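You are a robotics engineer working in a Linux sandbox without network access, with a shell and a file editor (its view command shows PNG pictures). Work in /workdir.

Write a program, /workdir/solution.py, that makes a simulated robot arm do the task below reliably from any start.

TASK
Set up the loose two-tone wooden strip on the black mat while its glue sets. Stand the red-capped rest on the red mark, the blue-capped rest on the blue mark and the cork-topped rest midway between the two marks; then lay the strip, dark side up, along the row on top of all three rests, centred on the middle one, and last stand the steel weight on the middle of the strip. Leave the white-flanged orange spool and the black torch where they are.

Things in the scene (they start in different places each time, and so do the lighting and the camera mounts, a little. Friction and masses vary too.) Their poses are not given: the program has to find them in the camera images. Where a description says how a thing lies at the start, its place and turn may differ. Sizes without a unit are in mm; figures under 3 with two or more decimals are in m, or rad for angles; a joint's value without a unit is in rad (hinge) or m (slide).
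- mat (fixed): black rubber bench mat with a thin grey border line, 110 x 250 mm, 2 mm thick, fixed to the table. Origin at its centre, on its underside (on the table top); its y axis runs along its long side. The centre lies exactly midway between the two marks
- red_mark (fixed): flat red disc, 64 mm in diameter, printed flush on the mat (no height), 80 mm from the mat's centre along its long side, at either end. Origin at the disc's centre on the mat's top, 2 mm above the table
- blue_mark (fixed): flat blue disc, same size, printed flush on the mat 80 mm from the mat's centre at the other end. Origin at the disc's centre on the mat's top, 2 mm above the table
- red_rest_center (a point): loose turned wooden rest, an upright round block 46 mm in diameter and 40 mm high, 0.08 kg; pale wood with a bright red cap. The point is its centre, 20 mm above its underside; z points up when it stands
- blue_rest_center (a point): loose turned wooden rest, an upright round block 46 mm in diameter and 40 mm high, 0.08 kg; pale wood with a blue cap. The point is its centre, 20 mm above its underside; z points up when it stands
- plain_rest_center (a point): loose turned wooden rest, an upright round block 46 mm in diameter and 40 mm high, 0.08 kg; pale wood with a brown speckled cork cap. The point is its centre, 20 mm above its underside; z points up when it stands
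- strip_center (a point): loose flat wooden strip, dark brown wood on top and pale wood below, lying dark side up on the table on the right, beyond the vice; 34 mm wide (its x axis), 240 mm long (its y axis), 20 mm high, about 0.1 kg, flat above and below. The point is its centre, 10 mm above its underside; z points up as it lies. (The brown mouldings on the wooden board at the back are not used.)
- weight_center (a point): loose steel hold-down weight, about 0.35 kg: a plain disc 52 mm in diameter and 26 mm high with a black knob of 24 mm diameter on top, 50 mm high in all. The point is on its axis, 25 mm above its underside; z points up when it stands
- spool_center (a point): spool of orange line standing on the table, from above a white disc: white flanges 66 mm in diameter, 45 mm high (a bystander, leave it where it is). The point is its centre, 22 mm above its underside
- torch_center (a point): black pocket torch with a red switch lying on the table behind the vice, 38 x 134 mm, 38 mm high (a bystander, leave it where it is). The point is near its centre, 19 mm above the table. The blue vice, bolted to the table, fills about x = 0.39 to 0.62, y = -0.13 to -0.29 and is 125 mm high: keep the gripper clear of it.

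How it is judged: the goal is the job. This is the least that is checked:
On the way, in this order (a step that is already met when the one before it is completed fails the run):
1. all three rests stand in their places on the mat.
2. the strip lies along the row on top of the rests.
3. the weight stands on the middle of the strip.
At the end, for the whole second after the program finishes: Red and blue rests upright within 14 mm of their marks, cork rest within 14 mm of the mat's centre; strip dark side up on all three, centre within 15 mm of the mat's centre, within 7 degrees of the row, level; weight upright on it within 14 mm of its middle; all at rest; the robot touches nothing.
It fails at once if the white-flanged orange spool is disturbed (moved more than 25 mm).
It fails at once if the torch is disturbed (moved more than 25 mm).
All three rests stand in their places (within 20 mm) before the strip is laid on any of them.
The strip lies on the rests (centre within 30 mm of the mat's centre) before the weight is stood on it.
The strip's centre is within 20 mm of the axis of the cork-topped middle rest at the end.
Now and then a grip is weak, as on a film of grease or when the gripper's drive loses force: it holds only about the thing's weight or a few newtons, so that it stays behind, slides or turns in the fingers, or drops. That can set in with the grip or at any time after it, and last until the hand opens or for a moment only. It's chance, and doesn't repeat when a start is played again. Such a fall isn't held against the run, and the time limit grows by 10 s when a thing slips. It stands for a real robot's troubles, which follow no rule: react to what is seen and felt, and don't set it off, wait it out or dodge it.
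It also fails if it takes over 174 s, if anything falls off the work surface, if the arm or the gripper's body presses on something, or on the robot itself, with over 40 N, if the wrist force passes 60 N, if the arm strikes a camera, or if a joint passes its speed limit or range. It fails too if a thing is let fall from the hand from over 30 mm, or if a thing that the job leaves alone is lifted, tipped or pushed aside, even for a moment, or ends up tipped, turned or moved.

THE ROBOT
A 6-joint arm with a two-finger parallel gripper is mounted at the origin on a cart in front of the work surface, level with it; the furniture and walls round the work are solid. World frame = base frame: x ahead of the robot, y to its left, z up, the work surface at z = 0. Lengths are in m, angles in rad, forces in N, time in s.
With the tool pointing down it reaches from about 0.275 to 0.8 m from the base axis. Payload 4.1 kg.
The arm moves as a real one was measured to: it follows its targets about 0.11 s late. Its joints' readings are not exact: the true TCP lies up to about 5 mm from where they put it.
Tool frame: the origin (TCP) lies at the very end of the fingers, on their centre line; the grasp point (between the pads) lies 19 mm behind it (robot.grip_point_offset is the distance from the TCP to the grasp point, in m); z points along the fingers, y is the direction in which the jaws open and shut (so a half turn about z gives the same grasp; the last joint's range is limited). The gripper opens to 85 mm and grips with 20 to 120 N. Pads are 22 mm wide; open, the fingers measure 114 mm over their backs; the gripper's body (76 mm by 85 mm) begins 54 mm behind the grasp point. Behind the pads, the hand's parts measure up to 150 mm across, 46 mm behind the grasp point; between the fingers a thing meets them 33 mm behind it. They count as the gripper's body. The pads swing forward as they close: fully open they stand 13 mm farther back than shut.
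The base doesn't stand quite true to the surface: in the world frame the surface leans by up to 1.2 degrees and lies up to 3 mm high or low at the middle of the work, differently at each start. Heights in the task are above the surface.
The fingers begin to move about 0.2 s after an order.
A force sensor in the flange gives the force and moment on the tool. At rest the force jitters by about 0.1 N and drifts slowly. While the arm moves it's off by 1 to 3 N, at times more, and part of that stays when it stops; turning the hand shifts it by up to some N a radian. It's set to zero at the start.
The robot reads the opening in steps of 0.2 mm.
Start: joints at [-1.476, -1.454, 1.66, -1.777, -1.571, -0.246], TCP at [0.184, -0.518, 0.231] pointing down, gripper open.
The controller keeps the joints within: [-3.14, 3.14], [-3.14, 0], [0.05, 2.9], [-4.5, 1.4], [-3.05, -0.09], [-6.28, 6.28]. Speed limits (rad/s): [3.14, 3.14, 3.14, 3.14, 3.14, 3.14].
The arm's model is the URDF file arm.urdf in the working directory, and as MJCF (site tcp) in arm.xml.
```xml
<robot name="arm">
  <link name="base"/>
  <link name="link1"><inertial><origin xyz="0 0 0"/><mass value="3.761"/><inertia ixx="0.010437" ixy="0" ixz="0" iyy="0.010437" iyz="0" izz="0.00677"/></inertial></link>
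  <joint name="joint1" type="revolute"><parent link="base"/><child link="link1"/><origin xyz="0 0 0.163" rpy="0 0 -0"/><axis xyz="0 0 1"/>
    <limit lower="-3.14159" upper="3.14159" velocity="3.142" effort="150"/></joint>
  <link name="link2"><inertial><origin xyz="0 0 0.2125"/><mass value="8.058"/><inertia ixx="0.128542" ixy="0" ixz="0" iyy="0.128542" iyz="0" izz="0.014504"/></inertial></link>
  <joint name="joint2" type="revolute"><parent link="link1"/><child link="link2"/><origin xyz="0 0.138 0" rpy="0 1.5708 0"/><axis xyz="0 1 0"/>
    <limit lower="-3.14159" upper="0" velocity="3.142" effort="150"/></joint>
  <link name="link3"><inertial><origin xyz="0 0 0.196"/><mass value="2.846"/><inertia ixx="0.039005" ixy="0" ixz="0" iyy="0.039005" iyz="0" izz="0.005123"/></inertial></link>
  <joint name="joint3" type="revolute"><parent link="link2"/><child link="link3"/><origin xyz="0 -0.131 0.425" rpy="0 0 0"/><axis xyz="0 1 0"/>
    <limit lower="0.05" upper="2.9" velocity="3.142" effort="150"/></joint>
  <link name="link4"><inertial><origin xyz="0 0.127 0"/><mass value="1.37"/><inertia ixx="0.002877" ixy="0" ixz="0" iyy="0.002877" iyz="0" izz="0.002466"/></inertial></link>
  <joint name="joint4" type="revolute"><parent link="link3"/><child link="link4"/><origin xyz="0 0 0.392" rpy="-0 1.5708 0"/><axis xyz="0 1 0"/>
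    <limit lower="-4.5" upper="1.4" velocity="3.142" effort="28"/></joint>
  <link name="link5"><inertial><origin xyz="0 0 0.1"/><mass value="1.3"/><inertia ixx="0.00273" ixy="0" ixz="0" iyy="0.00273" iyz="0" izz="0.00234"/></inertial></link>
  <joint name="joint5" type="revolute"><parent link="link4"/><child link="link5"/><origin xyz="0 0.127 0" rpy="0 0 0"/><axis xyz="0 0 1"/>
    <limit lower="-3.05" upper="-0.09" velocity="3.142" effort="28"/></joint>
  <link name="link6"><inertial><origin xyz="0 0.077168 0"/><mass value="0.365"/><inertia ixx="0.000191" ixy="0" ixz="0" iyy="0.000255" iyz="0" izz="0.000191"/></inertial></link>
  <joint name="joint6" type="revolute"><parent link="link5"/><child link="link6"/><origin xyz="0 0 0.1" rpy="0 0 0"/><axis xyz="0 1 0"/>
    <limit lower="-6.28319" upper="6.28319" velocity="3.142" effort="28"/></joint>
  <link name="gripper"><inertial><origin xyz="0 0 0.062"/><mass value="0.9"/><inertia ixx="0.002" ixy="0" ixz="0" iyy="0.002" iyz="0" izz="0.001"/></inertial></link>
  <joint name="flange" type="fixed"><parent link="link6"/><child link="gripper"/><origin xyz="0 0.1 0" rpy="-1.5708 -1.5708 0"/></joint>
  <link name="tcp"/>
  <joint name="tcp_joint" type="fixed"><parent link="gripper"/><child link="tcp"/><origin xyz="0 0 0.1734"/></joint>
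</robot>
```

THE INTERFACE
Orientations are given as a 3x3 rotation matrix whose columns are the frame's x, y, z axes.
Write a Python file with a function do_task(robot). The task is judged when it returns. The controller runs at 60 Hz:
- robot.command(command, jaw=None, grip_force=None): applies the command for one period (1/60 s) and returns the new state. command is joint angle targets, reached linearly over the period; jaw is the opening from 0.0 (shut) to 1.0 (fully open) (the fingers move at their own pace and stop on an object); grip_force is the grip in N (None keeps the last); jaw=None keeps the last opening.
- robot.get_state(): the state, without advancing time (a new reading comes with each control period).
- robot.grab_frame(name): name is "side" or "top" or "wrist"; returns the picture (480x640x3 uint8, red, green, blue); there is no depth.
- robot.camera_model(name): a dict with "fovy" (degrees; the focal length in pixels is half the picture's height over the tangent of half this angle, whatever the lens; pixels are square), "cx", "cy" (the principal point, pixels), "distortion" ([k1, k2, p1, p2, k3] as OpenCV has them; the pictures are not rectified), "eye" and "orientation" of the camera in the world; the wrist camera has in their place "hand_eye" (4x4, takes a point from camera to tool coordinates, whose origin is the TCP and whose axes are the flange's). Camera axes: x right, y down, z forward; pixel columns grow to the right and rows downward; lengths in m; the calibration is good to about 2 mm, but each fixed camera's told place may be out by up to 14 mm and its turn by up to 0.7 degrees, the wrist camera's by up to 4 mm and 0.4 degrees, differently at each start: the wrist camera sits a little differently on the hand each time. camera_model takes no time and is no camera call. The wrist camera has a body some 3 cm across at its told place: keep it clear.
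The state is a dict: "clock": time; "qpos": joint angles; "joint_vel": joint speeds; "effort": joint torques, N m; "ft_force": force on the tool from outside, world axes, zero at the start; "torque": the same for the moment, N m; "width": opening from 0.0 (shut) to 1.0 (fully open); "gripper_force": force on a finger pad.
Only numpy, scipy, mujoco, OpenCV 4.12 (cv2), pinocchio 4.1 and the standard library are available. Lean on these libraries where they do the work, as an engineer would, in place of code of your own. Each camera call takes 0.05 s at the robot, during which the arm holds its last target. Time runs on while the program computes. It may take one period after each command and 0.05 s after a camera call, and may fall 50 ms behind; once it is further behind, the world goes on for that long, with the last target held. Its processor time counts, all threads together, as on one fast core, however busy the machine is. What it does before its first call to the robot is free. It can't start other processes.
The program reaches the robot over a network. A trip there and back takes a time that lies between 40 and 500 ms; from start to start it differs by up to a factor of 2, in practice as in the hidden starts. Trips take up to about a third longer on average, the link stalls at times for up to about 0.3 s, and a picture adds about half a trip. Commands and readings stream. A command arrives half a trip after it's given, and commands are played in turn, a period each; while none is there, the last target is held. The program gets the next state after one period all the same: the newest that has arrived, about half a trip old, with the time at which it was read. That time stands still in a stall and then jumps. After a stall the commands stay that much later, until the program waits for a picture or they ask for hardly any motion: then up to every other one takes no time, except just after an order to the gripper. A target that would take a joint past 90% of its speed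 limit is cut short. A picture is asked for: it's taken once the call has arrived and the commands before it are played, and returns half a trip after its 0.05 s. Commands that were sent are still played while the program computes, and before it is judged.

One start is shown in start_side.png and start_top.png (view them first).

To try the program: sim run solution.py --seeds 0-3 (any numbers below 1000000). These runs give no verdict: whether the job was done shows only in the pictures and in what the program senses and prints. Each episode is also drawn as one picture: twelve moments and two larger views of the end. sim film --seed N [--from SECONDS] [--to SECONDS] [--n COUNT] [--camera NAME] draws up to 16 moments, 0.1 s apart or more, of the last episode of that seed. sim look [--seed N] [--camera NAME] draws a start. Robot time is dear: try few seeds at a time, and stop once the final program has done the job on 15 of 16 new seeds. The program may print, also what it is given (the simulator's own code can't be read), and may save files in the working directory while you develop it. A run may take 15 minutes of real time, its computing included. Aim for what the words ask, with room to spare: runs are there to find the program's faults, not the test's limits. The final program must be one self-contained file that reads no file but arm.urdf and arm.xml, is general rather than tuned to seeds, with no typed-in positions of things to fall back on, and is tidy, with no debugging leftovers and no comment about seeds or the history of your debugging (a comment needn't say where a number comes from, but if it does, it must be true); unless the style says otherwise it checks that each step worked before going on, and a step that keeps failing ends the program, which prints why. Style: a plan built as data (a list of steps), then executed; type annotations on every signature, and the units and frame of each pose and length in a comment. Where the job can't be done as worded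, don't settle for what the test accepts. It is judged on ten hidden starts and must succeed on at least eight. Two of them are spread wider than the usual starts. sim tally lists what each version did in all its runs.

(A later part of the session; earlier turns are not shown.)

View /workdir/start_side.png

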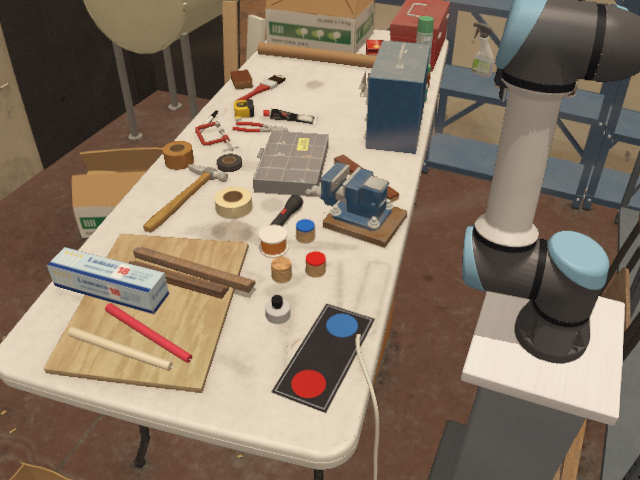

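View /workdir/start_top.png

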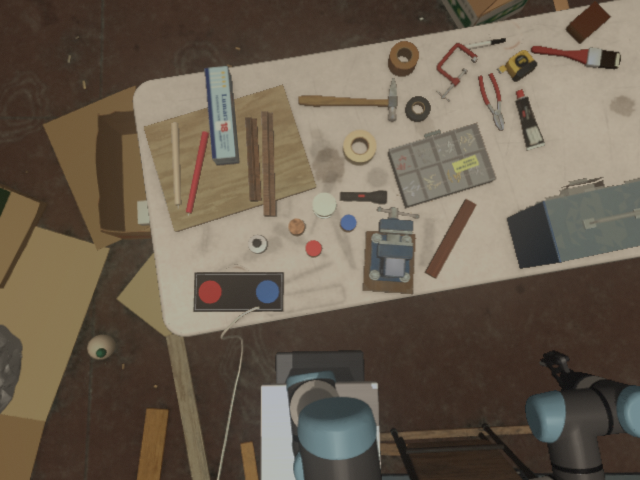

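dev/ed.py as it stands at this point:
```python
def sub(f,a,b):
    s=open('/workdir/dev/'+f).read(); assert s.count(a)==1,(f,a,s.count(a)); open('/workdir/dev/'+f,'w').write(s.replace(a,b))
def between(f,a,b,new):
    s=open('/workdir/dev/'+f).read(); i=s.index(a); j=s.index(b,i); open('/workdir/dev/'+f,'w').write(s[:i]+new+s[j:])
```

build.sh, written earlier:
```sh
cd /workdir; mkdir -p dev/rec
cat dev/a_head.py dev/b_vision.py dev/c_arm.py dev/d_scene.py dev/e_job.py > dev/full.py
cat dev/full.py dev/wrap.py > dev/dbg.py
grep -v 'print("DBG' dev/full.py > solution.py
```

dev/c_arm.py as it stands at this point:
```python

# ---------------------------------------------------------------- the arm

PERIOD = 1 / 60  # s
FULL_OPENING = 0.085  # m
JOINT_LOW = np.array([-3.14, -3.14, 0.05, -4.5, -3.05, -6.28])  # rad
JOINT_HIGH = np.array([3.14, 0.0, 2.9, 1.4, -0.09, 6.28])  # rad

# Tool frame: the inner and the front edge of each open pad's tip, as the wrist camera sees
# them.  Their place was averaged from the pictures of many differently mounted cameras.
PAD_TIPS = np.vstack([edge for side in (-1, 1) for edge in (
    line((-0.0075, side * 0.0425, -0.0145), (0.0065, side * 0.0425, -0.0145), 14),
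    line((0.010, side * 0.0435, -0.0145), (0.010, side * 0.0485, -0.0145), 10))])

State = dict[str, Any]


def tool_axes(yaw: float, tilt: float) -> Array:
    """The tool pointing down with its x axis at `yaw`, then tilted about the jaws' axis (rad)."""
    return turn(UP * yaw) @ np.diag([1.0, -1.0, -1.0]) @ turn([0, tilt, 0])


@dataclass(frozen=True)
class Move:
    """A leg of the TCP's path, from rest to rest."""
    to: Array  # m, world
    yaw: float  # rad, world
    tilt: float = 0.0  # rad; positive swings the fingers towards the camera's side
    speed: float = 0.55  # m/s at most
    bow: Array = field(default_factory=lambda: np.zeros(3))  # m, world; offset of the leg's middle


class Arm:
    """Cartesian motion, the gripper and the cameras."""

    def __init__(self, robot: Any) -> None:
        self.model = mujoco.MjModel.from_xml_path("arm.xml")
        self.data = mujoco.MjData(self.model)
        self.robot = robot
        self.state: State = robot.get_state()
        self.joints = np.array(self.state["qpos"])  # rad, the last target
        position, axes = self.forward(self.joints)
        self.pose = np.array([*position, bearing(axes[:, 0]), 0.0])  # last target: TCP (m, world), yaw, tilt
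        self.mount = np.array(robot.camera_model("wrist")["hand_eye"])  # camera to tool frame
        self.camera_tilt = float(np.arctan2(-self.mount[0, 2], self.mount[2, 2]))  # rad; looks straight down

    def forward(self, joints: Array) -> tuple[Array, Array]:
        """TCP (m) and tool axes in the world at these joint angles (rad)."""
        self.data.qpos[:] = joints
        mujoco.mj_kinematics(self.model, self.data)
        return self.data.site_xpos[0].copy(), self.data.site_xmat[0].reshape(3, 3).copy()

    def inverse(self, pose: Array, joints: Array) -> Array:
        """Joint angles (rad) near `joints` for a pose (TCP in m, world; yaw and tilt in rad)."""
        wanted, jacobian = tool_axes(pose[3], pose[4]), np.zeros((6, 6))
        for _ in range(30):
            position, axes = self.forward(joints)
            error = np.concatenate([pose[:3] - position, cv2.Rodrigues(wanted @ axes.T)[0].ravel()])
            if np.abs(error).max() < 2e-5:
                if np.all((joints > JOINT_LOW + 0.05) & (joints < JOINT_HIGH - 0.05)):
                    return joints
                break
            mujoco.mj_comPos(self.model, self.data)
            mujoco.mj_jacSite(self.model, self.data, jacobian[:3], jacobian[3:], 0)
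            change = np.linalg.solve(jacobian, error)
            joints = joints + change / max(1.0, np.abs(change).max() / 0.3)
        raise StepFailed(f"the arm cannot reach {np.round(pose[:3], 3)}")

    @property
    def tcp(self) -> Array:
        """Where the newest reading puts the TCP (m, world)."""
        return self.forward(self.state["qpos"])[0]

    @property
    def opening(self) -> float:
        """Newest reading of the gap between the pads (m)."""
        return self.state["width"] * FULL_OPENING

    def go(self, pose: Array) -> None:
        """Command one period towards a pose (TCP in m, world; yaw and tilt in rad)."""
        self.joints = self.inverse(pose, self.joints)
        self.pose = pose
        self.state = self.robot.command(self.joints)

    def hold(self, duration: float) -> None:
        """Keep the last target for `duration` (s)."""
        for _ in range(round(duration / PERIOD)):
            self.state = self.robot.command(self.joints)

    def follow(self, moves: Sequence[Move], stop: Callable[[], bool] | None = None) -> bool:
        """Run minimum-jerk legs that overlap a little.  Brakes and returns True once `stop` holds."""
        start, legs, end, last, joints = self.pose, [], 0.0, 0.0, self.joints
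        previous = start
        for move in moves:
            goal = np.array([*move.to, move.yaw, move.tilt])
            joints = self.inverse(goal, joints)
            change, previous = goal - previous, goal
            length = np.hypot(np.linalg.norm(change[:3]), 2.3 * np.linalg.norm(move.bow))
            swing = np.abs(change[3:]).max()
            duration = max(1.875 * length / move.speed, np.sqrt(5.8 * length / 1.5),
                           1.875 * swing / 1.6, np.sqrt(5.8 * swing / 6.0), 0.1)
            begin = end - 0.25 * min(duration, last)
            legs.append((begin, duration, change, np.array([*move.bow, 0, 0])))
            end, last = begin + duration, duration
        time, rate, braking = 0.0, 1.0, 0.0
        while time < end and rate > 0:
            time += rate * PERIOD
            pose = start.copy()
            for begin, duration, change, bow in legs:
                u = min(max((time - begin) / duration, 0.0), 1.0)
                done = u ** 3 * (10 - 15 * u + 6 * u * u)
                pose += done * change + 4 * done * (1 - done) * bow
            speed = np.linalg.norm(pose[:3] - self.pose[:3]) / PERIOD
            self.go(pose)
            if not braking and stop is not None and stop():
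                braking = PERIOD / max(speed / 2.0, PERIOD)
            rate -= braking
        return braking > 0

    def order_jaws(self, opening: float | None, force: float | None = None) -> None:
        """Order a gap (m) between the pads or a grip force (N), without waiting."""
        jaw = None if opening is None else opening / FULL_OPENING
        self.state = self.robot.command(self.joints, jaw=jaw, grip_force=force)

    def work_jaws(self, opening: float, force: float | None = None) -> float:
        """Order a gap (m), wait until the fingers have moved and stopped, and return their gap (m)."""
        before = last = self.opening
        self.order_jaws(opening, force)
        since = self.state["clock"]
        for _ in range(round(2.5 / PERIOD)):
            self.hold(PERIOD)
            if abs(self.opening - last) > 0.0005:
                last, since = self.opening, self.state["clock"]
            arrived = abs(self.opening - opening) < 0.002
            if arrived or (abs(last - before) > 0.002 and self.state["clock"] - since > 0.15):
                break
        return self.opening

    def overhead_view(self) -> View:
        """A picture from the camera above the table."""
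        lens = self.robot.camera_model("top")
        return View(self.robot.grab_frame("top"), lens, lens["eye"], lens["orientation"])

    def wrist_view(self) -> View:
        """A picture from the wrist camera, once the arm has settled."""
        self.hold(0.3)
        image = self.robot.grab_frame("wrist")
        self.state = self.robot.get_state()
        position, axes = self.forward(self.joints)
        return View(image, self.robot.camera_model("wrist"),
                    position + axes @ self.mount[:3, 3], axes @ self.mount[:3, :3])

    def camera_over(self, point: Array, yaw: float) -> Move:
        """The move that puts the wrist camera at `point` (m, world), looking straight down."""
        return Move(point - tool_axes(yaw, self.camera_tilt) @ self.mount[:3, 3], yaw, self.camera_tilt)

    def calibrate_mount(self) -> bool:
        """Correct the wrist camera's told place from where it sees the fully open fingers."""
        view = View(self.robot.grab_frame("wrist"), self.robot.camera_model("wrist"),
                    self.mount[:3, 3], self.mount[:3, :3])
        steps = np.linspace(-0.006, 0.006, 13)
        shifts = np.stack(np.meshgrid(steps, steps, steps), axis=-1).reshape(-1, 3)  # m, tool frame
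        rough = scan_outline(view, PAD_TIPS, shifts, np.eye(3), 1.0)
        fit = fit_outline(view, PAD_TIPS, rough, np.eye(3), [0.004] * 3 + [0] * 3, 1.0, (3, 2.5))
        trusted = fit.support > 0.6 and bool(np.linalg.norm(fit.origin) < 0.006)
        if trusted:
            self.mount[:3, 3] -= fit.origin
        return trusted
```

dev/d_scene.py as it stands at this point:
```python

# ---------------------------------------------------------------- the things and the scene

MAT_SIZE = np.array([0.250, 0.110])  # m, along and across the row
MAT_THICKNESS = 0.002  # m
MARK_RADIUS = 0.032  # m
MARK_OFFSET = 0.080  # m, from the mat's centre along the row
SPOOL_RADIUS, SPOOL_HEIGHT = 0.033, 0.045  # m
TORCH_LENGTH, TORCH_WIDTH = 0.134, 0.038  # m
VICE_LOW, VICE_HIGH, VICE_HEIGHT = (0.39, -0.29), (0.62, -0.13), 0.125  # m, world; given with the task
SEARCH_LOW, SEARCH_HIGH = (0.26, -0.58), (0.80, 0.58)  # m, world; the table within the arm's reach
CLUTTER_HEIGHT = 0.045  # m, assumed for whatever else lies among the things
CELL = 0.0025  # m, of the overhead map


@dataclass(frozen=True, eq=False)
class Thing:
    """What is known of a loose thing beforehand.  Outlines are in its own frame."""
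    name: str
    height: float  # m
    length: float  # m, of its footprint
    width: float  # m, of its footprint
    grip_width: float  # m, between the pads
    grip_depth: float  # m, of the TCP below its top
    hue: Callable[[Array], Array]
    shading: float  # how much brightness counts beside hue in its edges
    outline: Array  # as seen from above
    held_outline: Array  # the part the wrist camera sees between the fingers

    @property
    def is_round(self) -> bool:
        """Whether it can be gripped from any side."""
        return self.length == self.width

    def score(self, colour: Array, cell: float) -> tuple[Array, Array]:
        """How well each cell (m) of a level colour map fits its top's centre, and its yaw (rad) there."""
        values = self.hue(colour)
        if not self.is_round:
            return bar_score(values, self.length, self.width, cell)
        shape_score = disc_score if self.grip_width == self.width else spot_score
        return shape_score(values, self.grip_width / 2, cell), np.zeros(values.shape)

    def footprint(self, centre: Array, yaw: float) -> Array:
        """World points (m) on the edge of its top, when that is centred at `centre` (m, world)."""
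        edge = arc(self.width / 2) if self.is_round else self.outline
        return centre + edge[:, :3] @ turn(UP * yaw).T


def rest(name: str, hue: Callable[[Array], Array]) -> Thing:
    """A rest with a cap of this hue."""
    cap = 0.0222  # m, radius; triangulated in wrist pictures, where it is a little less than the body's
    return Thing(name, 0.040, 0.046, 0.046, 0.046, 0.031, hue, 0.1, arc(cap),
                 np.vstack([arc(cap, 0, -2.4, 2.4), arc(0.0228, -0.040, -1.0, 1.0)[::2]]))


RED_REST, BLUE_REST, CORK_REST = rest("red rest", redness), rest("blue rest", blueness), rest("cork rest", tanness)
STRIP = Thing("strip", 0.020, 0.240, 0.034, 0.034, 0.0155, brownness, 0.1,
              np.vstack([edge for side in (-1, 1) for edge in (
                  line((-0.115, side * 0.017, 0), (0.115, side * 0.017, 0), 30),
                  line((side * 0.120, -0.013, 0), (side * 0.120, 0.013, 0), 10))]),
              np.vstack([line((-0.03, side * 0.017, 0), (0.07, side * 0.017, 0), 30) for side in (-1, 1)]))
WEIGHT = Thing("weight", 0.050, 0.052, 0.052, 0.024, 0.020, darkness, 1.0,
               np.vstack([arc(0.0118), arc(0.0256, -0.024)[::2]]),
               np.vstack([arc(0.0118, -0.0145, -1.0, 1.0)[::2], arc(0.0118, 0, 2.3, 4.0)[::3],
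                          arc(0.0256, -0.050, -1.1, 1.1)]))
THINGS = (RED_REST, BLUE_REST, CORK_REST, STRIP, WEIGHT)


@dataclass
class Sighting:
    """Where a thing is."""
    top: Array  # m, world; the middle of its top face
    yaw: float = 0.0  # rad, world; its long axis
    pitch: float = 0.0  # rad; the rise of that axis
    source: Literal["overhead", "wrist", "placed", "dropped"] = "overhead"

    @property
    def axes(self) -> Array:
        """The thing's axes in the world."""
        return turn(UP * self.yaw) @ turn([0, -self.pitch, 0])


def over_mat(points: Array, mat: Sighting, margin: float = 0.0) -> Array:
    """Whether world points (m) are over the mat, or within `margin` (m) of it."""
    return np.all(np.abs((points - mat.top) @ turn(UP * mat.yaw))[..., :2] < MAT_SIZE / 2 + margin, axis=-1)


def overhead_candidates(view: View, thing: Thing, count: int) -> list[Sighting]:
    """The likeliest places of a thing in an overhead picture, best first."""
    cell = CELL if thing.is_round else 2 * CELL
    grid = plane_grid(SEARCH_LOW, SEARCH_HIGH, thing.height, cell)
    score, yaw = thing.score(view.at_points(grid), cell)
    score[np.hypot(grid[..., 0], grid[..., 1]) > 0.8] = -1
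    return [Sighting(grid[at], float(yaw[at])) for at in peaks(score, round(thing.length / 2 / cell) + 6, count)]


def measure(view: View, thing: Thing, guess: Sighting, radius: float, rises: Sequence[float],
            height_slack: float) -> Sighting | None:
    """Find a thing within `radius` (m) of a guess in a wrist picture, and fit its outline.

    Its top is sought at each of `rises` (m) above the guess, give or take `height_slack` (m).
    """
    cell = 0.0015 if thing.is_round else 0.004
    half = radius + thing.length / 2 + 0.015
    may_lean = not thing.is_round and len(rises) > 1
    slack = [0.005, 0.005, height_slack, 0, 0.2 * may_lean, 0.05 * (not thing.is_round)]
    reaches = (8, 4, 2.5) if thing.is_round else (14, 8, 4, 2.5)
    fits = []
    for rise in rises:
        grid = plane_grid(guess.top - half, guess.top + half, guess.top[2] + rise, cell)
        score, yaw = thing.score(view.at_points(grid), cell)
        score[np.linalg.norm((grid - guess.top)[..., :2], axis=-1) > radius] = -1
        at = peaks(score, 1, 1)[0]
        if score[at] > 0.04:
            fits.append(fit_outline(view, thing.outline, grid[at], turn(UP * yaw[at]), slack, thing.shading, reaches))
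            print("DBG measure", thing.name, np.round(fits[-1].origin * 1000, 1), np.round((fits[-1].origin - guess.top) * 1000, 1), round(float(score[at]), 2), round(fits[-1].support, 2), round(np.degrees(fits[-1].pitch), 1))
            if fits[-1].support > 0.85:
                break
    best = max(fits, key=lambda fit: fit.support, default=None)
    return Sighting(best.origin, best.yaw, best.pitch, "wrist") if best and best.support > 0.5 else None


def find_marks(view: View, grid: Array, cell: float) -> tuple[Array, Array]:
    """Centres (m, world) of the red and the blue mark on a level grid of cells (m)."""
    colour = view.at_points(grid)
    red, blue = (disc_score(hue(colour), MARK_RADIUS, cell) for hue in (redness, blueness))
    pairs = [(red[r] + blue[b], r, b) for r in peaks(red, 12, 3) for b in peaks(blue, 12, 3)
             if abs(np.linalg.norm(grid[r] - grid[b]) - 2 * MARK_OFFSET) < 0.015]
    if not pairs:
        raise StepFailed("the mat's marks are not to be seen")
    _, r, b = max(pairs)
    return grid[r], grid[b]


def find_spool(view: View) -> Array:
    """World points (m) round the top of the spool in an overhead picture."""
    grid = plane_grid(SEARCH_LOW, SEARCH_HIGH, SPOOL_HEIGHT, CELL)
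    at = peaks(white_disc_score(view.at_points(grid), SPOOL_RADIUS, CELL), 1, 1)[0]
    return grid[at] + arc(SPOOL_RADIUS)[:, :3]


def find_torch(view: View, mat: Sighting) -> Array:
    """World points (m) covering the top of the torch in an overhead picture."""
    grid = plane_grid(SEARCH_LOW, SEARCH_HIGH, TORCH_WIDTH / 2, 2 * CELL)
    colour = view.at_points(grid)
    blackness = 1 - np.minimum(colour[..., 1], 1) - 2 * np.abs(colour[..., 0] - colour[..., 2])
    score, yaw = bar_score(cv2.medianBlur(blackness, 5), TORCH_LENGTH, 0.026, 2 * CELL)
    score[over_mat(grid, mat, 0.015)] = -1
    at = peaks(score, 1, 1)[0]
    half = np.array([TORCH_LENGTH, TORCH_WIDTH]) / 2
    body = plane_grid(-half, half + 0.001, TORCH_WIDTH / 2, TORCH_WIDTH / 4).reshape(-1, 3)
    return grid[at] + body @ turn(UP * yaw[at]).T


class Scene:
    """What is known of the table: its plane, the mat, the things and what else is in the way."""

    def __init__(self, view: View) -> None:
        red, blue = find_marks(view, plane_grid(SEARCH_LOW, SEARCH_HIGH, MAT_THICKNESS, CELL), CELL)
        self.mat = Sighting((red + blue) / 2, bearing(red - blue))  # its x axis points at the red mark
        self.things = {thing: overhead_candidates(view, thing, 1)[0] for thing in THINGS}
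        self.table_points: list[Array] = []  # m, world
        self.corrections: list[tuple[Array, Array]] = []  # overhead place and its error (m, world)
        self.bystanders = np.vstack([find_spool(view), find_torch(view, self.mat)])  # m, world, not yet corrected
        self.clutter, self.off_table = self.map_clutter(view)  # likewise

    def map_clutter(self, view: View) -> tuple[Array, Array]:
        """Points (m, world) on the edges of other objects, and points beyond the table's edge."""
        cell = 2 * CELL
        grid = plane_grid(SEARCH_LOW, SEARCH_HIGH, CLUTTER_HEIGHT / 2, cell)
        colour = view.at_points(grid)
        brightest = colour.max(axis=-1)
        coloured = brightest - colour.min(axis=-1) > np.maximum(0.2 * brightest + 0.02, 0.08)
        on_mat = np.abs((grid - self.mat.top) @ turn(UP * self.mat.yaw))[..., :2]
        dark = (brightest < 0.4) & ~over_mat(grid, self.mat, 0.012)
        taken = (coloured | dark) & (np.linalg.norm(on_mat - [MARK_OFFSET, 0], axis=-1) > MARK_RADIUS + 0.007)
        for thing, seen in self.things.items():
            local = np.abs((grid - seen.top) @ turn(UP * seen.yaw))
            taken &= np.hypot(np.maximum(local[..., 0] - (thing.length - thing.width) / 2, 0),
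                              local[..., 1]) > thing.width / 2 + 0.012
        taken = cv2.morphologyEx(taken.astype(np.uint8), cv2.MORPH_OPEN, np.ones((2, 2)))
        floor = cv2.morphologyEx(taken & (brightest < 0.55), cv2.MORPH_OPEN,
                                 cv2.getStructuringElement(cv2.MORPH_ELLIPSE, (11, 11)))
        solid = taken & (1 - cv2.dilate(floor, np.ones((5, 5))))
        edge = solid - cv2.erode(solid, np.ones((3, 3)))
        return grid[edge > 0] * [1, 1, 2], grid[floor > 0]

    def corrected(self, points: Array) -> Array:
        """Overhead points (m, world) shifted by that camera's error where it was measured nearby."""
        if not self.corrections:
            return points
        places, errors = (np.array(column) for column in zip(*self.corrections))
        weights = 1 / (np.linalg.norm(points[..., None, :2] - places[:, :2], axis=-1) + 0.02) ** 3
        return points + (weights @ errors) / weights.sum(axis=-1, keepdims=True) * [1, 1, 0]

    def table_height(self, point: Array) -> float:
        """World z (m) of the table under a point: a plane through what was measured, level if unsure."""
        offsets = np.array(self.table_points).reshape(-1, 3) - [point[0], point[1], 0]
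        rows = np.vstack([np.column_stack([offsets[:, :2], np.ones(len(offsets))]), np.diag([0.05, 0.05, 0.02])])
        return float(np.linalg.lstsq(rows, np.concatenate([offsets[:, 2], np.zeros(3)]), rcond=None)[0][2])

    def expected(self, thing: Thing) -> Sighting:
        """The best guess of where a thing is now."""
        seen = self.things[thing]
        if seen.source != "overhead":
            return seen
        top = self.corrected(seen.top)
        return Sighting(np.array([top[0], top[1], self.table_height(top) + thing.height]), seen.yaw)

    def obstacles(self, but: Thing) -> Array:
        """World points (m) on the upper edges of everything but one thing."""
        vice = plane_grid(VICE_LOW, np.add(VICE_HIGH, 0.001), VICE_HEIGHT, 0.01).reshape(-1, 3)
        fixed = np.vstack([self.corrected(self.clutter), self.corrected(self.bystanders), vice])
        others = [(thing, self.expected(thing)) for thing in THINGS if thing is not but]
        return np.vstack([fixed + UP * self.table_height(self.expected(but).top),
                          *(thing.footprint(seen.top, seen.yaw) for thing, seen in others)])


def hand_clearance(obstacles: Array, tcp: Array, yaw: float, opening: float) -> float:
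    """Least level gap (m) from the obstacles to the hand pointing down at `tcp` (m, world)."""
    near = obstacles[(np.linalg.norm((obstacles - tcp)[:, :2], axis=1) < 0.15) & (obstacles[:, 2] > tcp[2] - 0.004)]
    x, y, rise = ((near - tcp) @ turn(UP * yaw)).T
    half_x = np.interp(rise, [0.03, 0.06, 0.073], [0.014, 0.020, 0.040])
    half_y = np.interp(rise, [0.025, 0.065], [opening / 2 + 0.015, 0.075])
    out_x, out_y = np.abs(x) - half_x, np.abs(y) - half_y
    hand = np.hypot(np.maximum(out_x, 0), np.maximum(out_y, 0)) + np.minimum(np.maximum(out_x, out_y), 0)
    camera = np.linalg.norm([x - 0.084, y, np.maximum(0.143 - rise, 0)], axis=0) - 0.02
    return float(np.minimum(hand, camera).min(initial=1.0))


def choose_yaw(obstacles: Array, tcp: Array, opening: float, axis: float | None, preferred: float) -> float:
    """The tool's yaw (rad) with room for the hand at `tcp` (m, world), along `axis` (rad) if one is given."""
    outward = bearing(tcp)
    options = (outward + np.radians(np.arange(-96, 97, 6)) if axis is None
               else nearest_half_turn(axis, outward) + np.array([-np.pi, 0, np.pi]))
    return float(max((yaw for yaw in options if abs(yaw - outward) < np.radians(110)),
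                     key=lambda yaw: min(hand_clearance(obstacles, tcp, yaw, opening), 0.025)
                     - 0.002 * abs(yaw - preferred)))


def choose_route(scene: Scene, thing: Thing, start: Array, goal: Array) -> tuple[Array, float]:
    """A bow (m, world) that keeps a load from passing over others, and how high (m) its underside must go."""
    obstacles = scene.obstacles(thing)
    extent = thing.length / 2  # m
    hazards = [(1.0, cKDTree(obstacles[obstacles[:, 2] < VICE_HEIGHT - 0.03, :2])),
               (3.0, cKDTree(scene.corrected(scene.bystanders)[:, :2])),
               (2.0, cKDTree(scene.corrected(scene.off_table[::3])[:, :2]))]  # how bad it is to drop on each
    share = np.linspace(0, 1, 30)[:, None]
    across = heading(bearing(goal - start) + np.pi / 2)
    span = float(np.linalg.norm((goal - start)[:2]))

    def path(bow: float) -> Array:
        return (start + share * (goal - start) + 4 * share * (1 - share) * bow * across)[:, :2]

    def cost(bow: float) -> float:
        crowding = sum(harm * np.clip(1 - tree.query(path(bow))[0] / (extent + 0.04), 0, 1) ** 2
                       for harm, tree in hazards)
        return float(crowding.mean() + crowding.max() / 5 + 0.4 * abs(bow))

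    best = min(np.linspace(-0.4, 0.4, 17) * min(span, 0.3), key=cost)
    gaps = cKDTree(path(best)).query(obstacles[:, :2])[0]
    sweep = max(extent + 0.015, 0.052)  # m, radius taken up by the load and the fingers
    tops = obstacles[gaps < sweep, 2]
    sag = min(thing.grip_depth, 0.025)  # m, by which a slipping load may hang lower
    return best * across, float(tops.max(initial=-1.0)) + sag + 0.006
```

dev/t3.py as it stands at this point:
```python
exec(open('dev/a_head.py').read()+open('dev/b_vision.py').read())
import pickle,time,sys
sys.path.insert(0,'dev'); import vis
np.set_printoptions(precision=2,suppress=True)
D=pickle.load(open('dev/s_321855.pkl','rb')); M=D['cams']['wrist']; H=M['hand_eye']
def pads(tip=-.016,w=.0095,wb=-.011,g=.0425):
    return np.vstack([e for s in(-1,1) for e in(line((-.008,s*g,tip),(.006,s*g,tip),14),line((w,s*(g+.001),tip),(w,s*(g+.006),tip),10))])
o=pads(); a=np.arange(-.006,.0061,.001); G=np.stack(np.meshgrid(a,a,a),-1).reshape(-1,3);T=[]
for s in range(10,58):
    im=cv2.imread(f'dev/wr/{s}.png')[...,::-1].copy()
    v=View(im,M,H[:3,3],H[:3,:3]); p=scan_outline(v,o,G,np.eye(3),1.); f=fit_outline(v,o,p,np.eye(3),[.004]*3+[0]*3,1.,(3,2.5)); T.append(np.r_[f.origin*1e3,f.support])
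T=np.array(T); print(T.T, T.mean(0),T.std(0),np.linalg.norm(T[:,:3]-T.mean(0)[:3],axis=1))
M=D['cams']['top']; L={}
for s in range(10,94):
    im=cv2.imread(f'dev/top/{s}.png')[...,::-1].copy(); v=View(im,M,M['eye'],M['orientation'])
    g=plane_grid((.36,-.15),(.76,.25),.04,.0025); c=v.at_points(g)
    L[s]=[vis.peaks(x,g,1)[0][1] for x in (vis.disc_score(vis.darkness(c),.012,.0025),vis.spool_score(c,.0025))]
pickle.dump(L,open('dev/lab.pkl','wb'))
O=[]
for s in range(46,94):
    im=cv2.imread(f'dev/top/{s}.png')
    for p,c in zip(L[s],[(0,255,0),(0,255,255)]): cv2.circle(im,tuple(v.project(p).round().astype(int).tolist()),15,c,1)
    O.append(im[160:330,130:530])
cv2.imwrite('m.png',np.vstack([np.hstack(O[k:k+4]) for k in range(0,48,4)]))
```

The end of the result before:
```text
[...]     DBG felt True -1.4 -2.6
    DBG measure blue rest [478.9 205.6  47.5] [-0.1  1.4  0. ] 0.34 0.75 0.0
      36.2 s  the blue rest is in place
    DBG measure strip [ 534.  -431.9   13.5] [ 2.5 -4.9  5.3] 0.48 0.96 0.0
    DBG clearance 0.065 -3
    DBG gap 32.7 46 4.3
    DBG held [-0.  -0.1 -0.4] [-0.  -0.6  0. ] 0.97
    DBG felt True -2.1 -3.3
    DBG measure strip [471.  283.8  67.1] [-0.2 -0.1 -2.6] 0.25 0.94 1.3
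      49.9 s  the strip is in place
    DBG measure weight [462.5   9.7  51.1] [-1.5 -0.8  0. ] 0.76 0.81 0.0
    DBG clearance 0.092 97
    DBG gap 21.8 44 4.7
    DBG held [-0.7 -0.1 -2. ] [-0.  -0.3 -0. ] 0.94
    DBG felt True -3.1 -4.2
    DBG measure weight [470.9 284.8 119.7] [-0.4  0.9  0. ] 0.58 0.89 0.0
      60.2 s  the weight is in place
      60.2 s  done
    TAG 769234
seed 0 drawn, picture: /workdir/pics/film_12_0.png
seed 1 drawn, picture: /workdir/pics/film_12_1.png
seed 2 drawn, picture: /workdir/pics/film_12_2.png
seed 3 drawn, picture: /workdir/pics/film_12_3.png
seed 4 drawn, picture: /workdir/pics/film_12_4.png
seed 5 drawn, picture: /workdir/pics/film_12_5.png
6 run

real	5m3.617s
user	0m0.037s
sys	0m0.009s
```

```bash
cd /workdir; cat > dev/lib.py <<'E'
exec(open('/workdir/dev/full.py').read())
import pickle
np.set_printoptions(precision=2,suppress=True,linewidth=200)
def load(t): return pickle.load(open(f'/workdir/dev/rec/{t}.pkl','rb'))
class Rb:
    def __init__(s,log,F): s.log=log; s.F=F
    def get_state(s): return {'qpos':s.log[0,1:7]}
    def camera_model(s,n): return s.F[0][3]
def draw(f,o,origin,axes,k=2,gamma=.7):
    v=View(*f[2:]); b=cv2.resize((255*(f[2]/255.)**gamma).astype(np.uint8)[...,::-1],None,fx=k,fy=k,interpolation=cv2.INTER_CUBIC)
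    for q in v.place_outline(o,origin,axes)[0]: cv2.circle(b,tuple((q*k+(k-1)/2).round().astype(int).tolist()),1,(0,255,0),-1)
    return b
E
cat > dev/t7.py <<'E'
exec(open('dev/lib.py').read())
for t in ('700923','874417','769234'):
    log,F=load(t); a=Arm(Rb(log,F)); dq=np.abs(np.diff(log[:,1:7],axis=0))*60/3.14; i=dq.max(1).argmax(); print(t,dq.max(0),log[i,0],a.forward(log[i,1:7])[0])
log,F=load('874417'); v=View(*F[0][2:]); st=np.linspace(-.006,.006,13); G=np.stack(np.meshgrid(st,st,st),-1).reshape(-1,3)
p=scan_outline(v,PAD_TIPS,G,np.eye(3),1.); f=fit_outline(v,PAD_TIPS,p,np.eye(3),[.004]*3+[0]*3,1.,(3,2.5)); print(p*1e3,f.origin*1e3,f.support)
A=draw(F[0],PAD_TIPS,f.origin,f.axes)
log,F=load('671478'); print([(i,f[1]) for i,f in enumerate(F)]); f=F[12]; s=measure(View(*f[2:]),STRIP,Sighting(np.array([.505,-.4056,.0105])),.05,[0],.01)
B=draw(f,STRIP.outline,s.top,s.axes)
cv2.imwrite('m.png',np.hstack([A[:,200:1080],B[:,300:1000]]))
E
python dev/t7.py
```

View /workdir/m.png

```text
700923 [0.54 0.31 0.4  0.41 0.35 0.93] 14.8083 [0.47 0.1  0.14]
874417 [0.57 0.28 0.36 0.43 0.33 0.96] 4.5083 [0.45 0.12 0.17]
769234 [0.58 0.31 0.32 0.39 0.35 1.01] 16.0167 [0.44 0.11 0.14]
[-4. -4.  3.] [-4.04 -3.8   3.28] 0.7916666666666666
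[(0, 0.125), (1, 0.2917), (2, 3.6083), (3, 5.5833), (4, 11.0833), (5, 14.425), (6, 15.9167), (7, 20.7167), (8, 24.0833), (9, 25.5667), (10, 30.4), (11, 33.575), (12, 36.1333), (13, 42.4083), (14, 46.2), (15, 47.6167), (16, 52.1167), (17, 55.7583)]
DBG measure strip [ 505.3 -404.9   10.5] [0.3 0.7 0. ] 0.39 0.81 0.0
```

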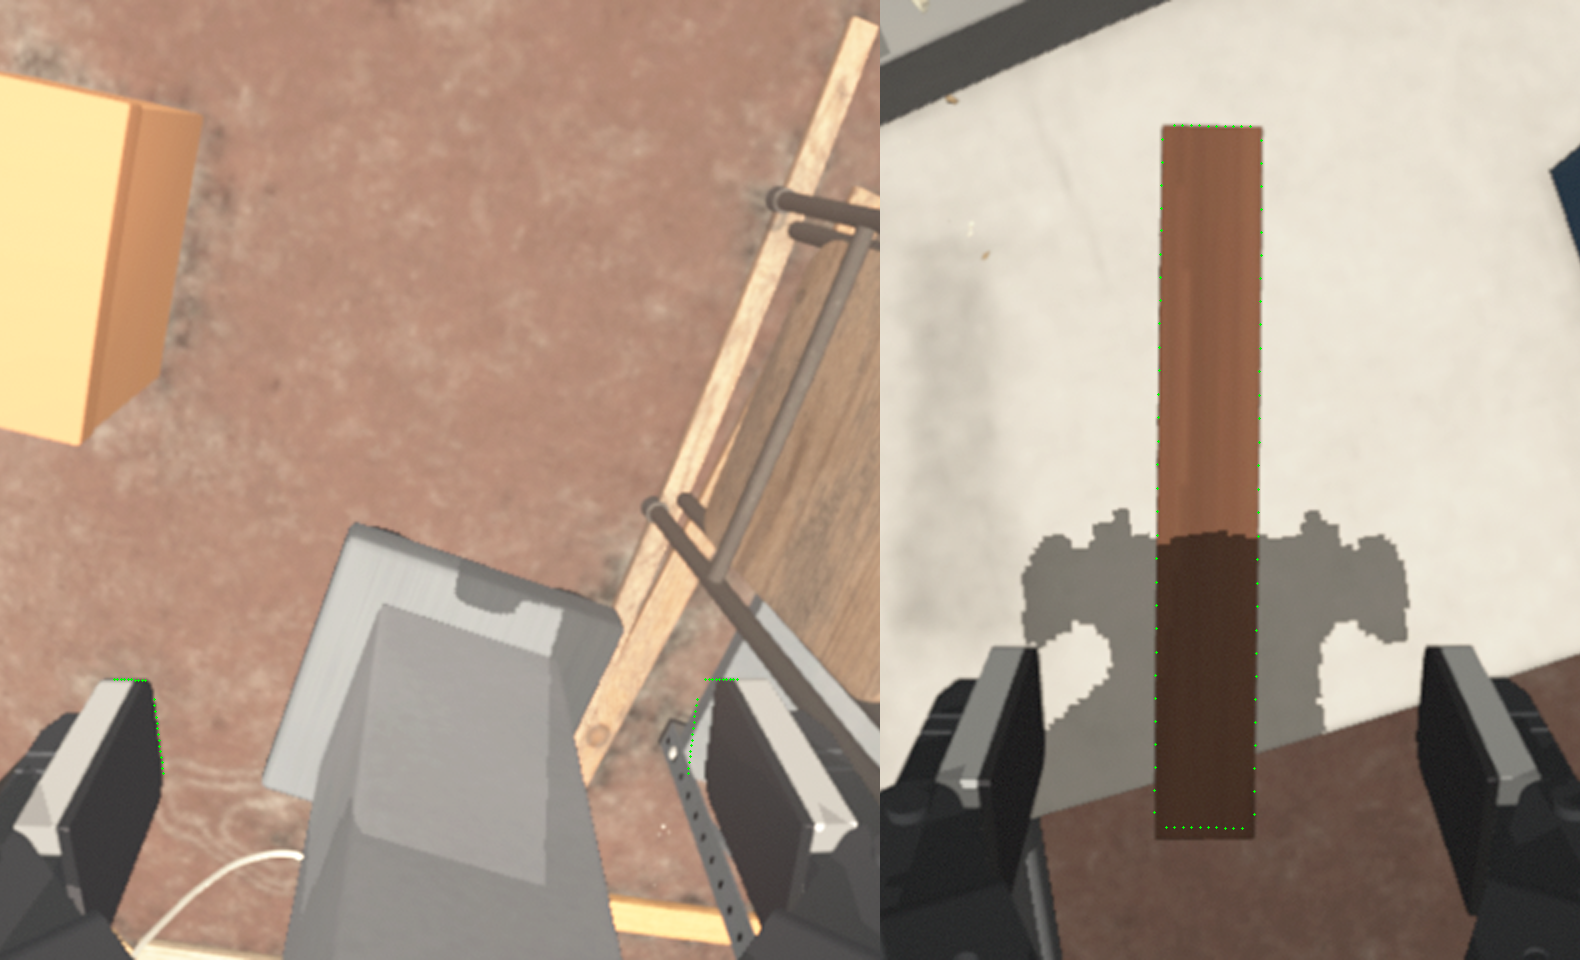

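```bash
cd /workdir/dev; python - <<'E'
from ed import *
between('c_arm.py','    def calibrate_mount','        trusted = fit','''    def calibrate_mount(self) -> bool:
        """Correct the wrist camera's told place from where it sees the fully open fingers."""
        view = View(self.robot.grab_frame("wrist"), self.robot.camera_model("wrist"),
                    self.mount[:3, 3], self.mount[:3, :3])
        steps = np.linspace(-0.005, 0.005, 15)
        shifts = np.stack(np.meshgrid(steps, steps, steps), axis=-1).reshape(-1, 3)  # m, tool frame
        shifts = shifts[np.linalg.norm(shifts, axis=1) < 0.0055]
        pad_faces = view.at_points(shifts[:, None] + PAD_FACES).mean(axis=-1).max(axis=1)
        rough = scan_outline(view, PAD_TIPS, shifts[pad_faces < pad_faces.min() + 0.12], np.eye(3), 1.0)
        fit = fit_outline(view, PAD_TIPS, rough, np.eye(3), [0.004] * 3 + [0] * 3, 1.0, (3, 2.5))
        print("DBG mount", np.round(fit.origin * 1000, 1), round(fit.support, 2))
''')
sub('c_arm.py','''
State = dict''','''# Tool frame: points on the pads' black faces, just behind their tips.
PAD_FACES = np.array([(x, y, -0.0185) for x in (-0.005, 0.0, 0.005) for y in (-0.0425, 0.0425)])

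State = dict''')
sub('c_arm.py','''            joints = self.inverse(goal, joints)
''','''            before, joints = joints, self.inverse(goal, joints)
''')
sub('c_arm.py','swing = np.abs(change[3:]).max()','swing = np.abs(joints - before).max()')
sub('c_arm.py','1.875 * swing / 1.6,','1.875 * swing / 1.9,')
sub('d_scene.py','np.vstack([arc(cap, 0, -2.4, 2.4), arc(0.0228, -0.040, -1.0, 1.0)[::2]]))','''np.vstack([arc(cap), arc(cap, -CAPT, -1.0, 1.0)[::3], arc(0.0226, -0.040, -1.0, 1.0)[::2]]))''')
sub('d_scene.py','CELL = 0.0025','CAPT = 0.005\nCELL = 0.0025')
E
cd ..; sh dev/build.sh; cat > dev/t8.py <<'E'
exec(open('dev/lib.py').read())
import builtins
M=load('874417')[1][0][3]; log,F=load('874417'); T=[]
class R2(Rb):
    def grab_frame(s,n): return s.im
for im in [F[0][2],F[2][2]]+[cv2.imread(f'dev/wr/{s}.png')[...,::-1].copy() for s in range(10,58)]:
    r=R2(log,F); r.im=im; a=Arm(r); pr=builtins.print; builtins.print=lambda *a:None; ok=a.calibrate_mount(); builtins.print=pr; T.append(np.r_[(M['hand_eye']-a.mount)[:3,3]*1e3,ok])
T=np.array(T); print(T[:2],T[2:].mean(0),np.linalg.norm(T[:,:3],axis=1))
for t,ids in (('671478',(4,7,10)),('601542',(4,7,10)),('769234',(4,7,10)),('483467',(4,7,10))):
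    log,F=load(t); a=Arm(Rb(log,F))
    for i in ids:
        f=F[i]; v=View(*f[2:]); p,R=a.forward(log[np.searchsorted(log[:,0],f[1])-2,1:7]); ax=turn(UP*bearing(R[:,0]))
        zs=np.arange(-.046,.006,.00025); o=arc(.0224,0,-.6,.6); px,n=v.place_outline(o,(p+UP*.031+zs[:,None]*UP)[:,None],ax); s=v.edge_strength(px,n,.5).mean(1)
        from scipy.signal import find_peaks
        k=find_peaks(s,prominence=.03)[0]; print(t,i,zs[k]*1e3,s[k])
E
python dev/t8.py
```

```text
[[-1.87 -2.48 -0.78  1.  ]
 [-1.43 -2.47 -0.74  1.  ]] [-0.02 -0.11 -0.03  1.  ] [3.2  2.95 3.97 3.68 2.75 2.83 2.18 4.26 3.04 3.3  3.68 2.08 1.51 1.6  2.1  3.43 4.41 3.09 3.48 2.99 2.66 3.17 3.01 3.79 1.77 3.52 2.98 3.82 2.6  2.95 2.47 2.38 3.89 3.63 1.5  2.95 3.65 2.45 2.55
 2.93 4.13 2.33 1.99 3.49 4.12 2.08 3.24 3.41 3.18 3.43]
671478 4 [-39.25  -4.5 ] [0.26 0.23]
671478 7 [-38.5  -5. ] [0.17 0.06]
671478 10 [-41.25  -5.5 ] [0.2  0.19]
601542 4 [-37.75  -4.     1.75] [0.24 0.24 0.09]
601542 7 [-37.75  -4.25   1.5 ] [0.12 0.08 0.08]
601542 10 [-38.25  -4.5    1.25] [0.27 0.16 0.13]
769234 4 [-38.5  -4.    2. ] [0.2  0.13 0.13]
769234 7 [-39.    -3.25   2.75] [0.1  0.09 0.09]
769234 10 [-38.75  -3.25   2.75] [0.22 0.25 0.09]
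483467 4 [-38.25  -3.75   2.25] [0.25 0.26 0.06]
483467 7 [-40.75  -6.     0.  ] [0.14 0.07 0.05]
483467 10 [-38.75  -3.5    2.25] [0.48 0.37 0.17]
```

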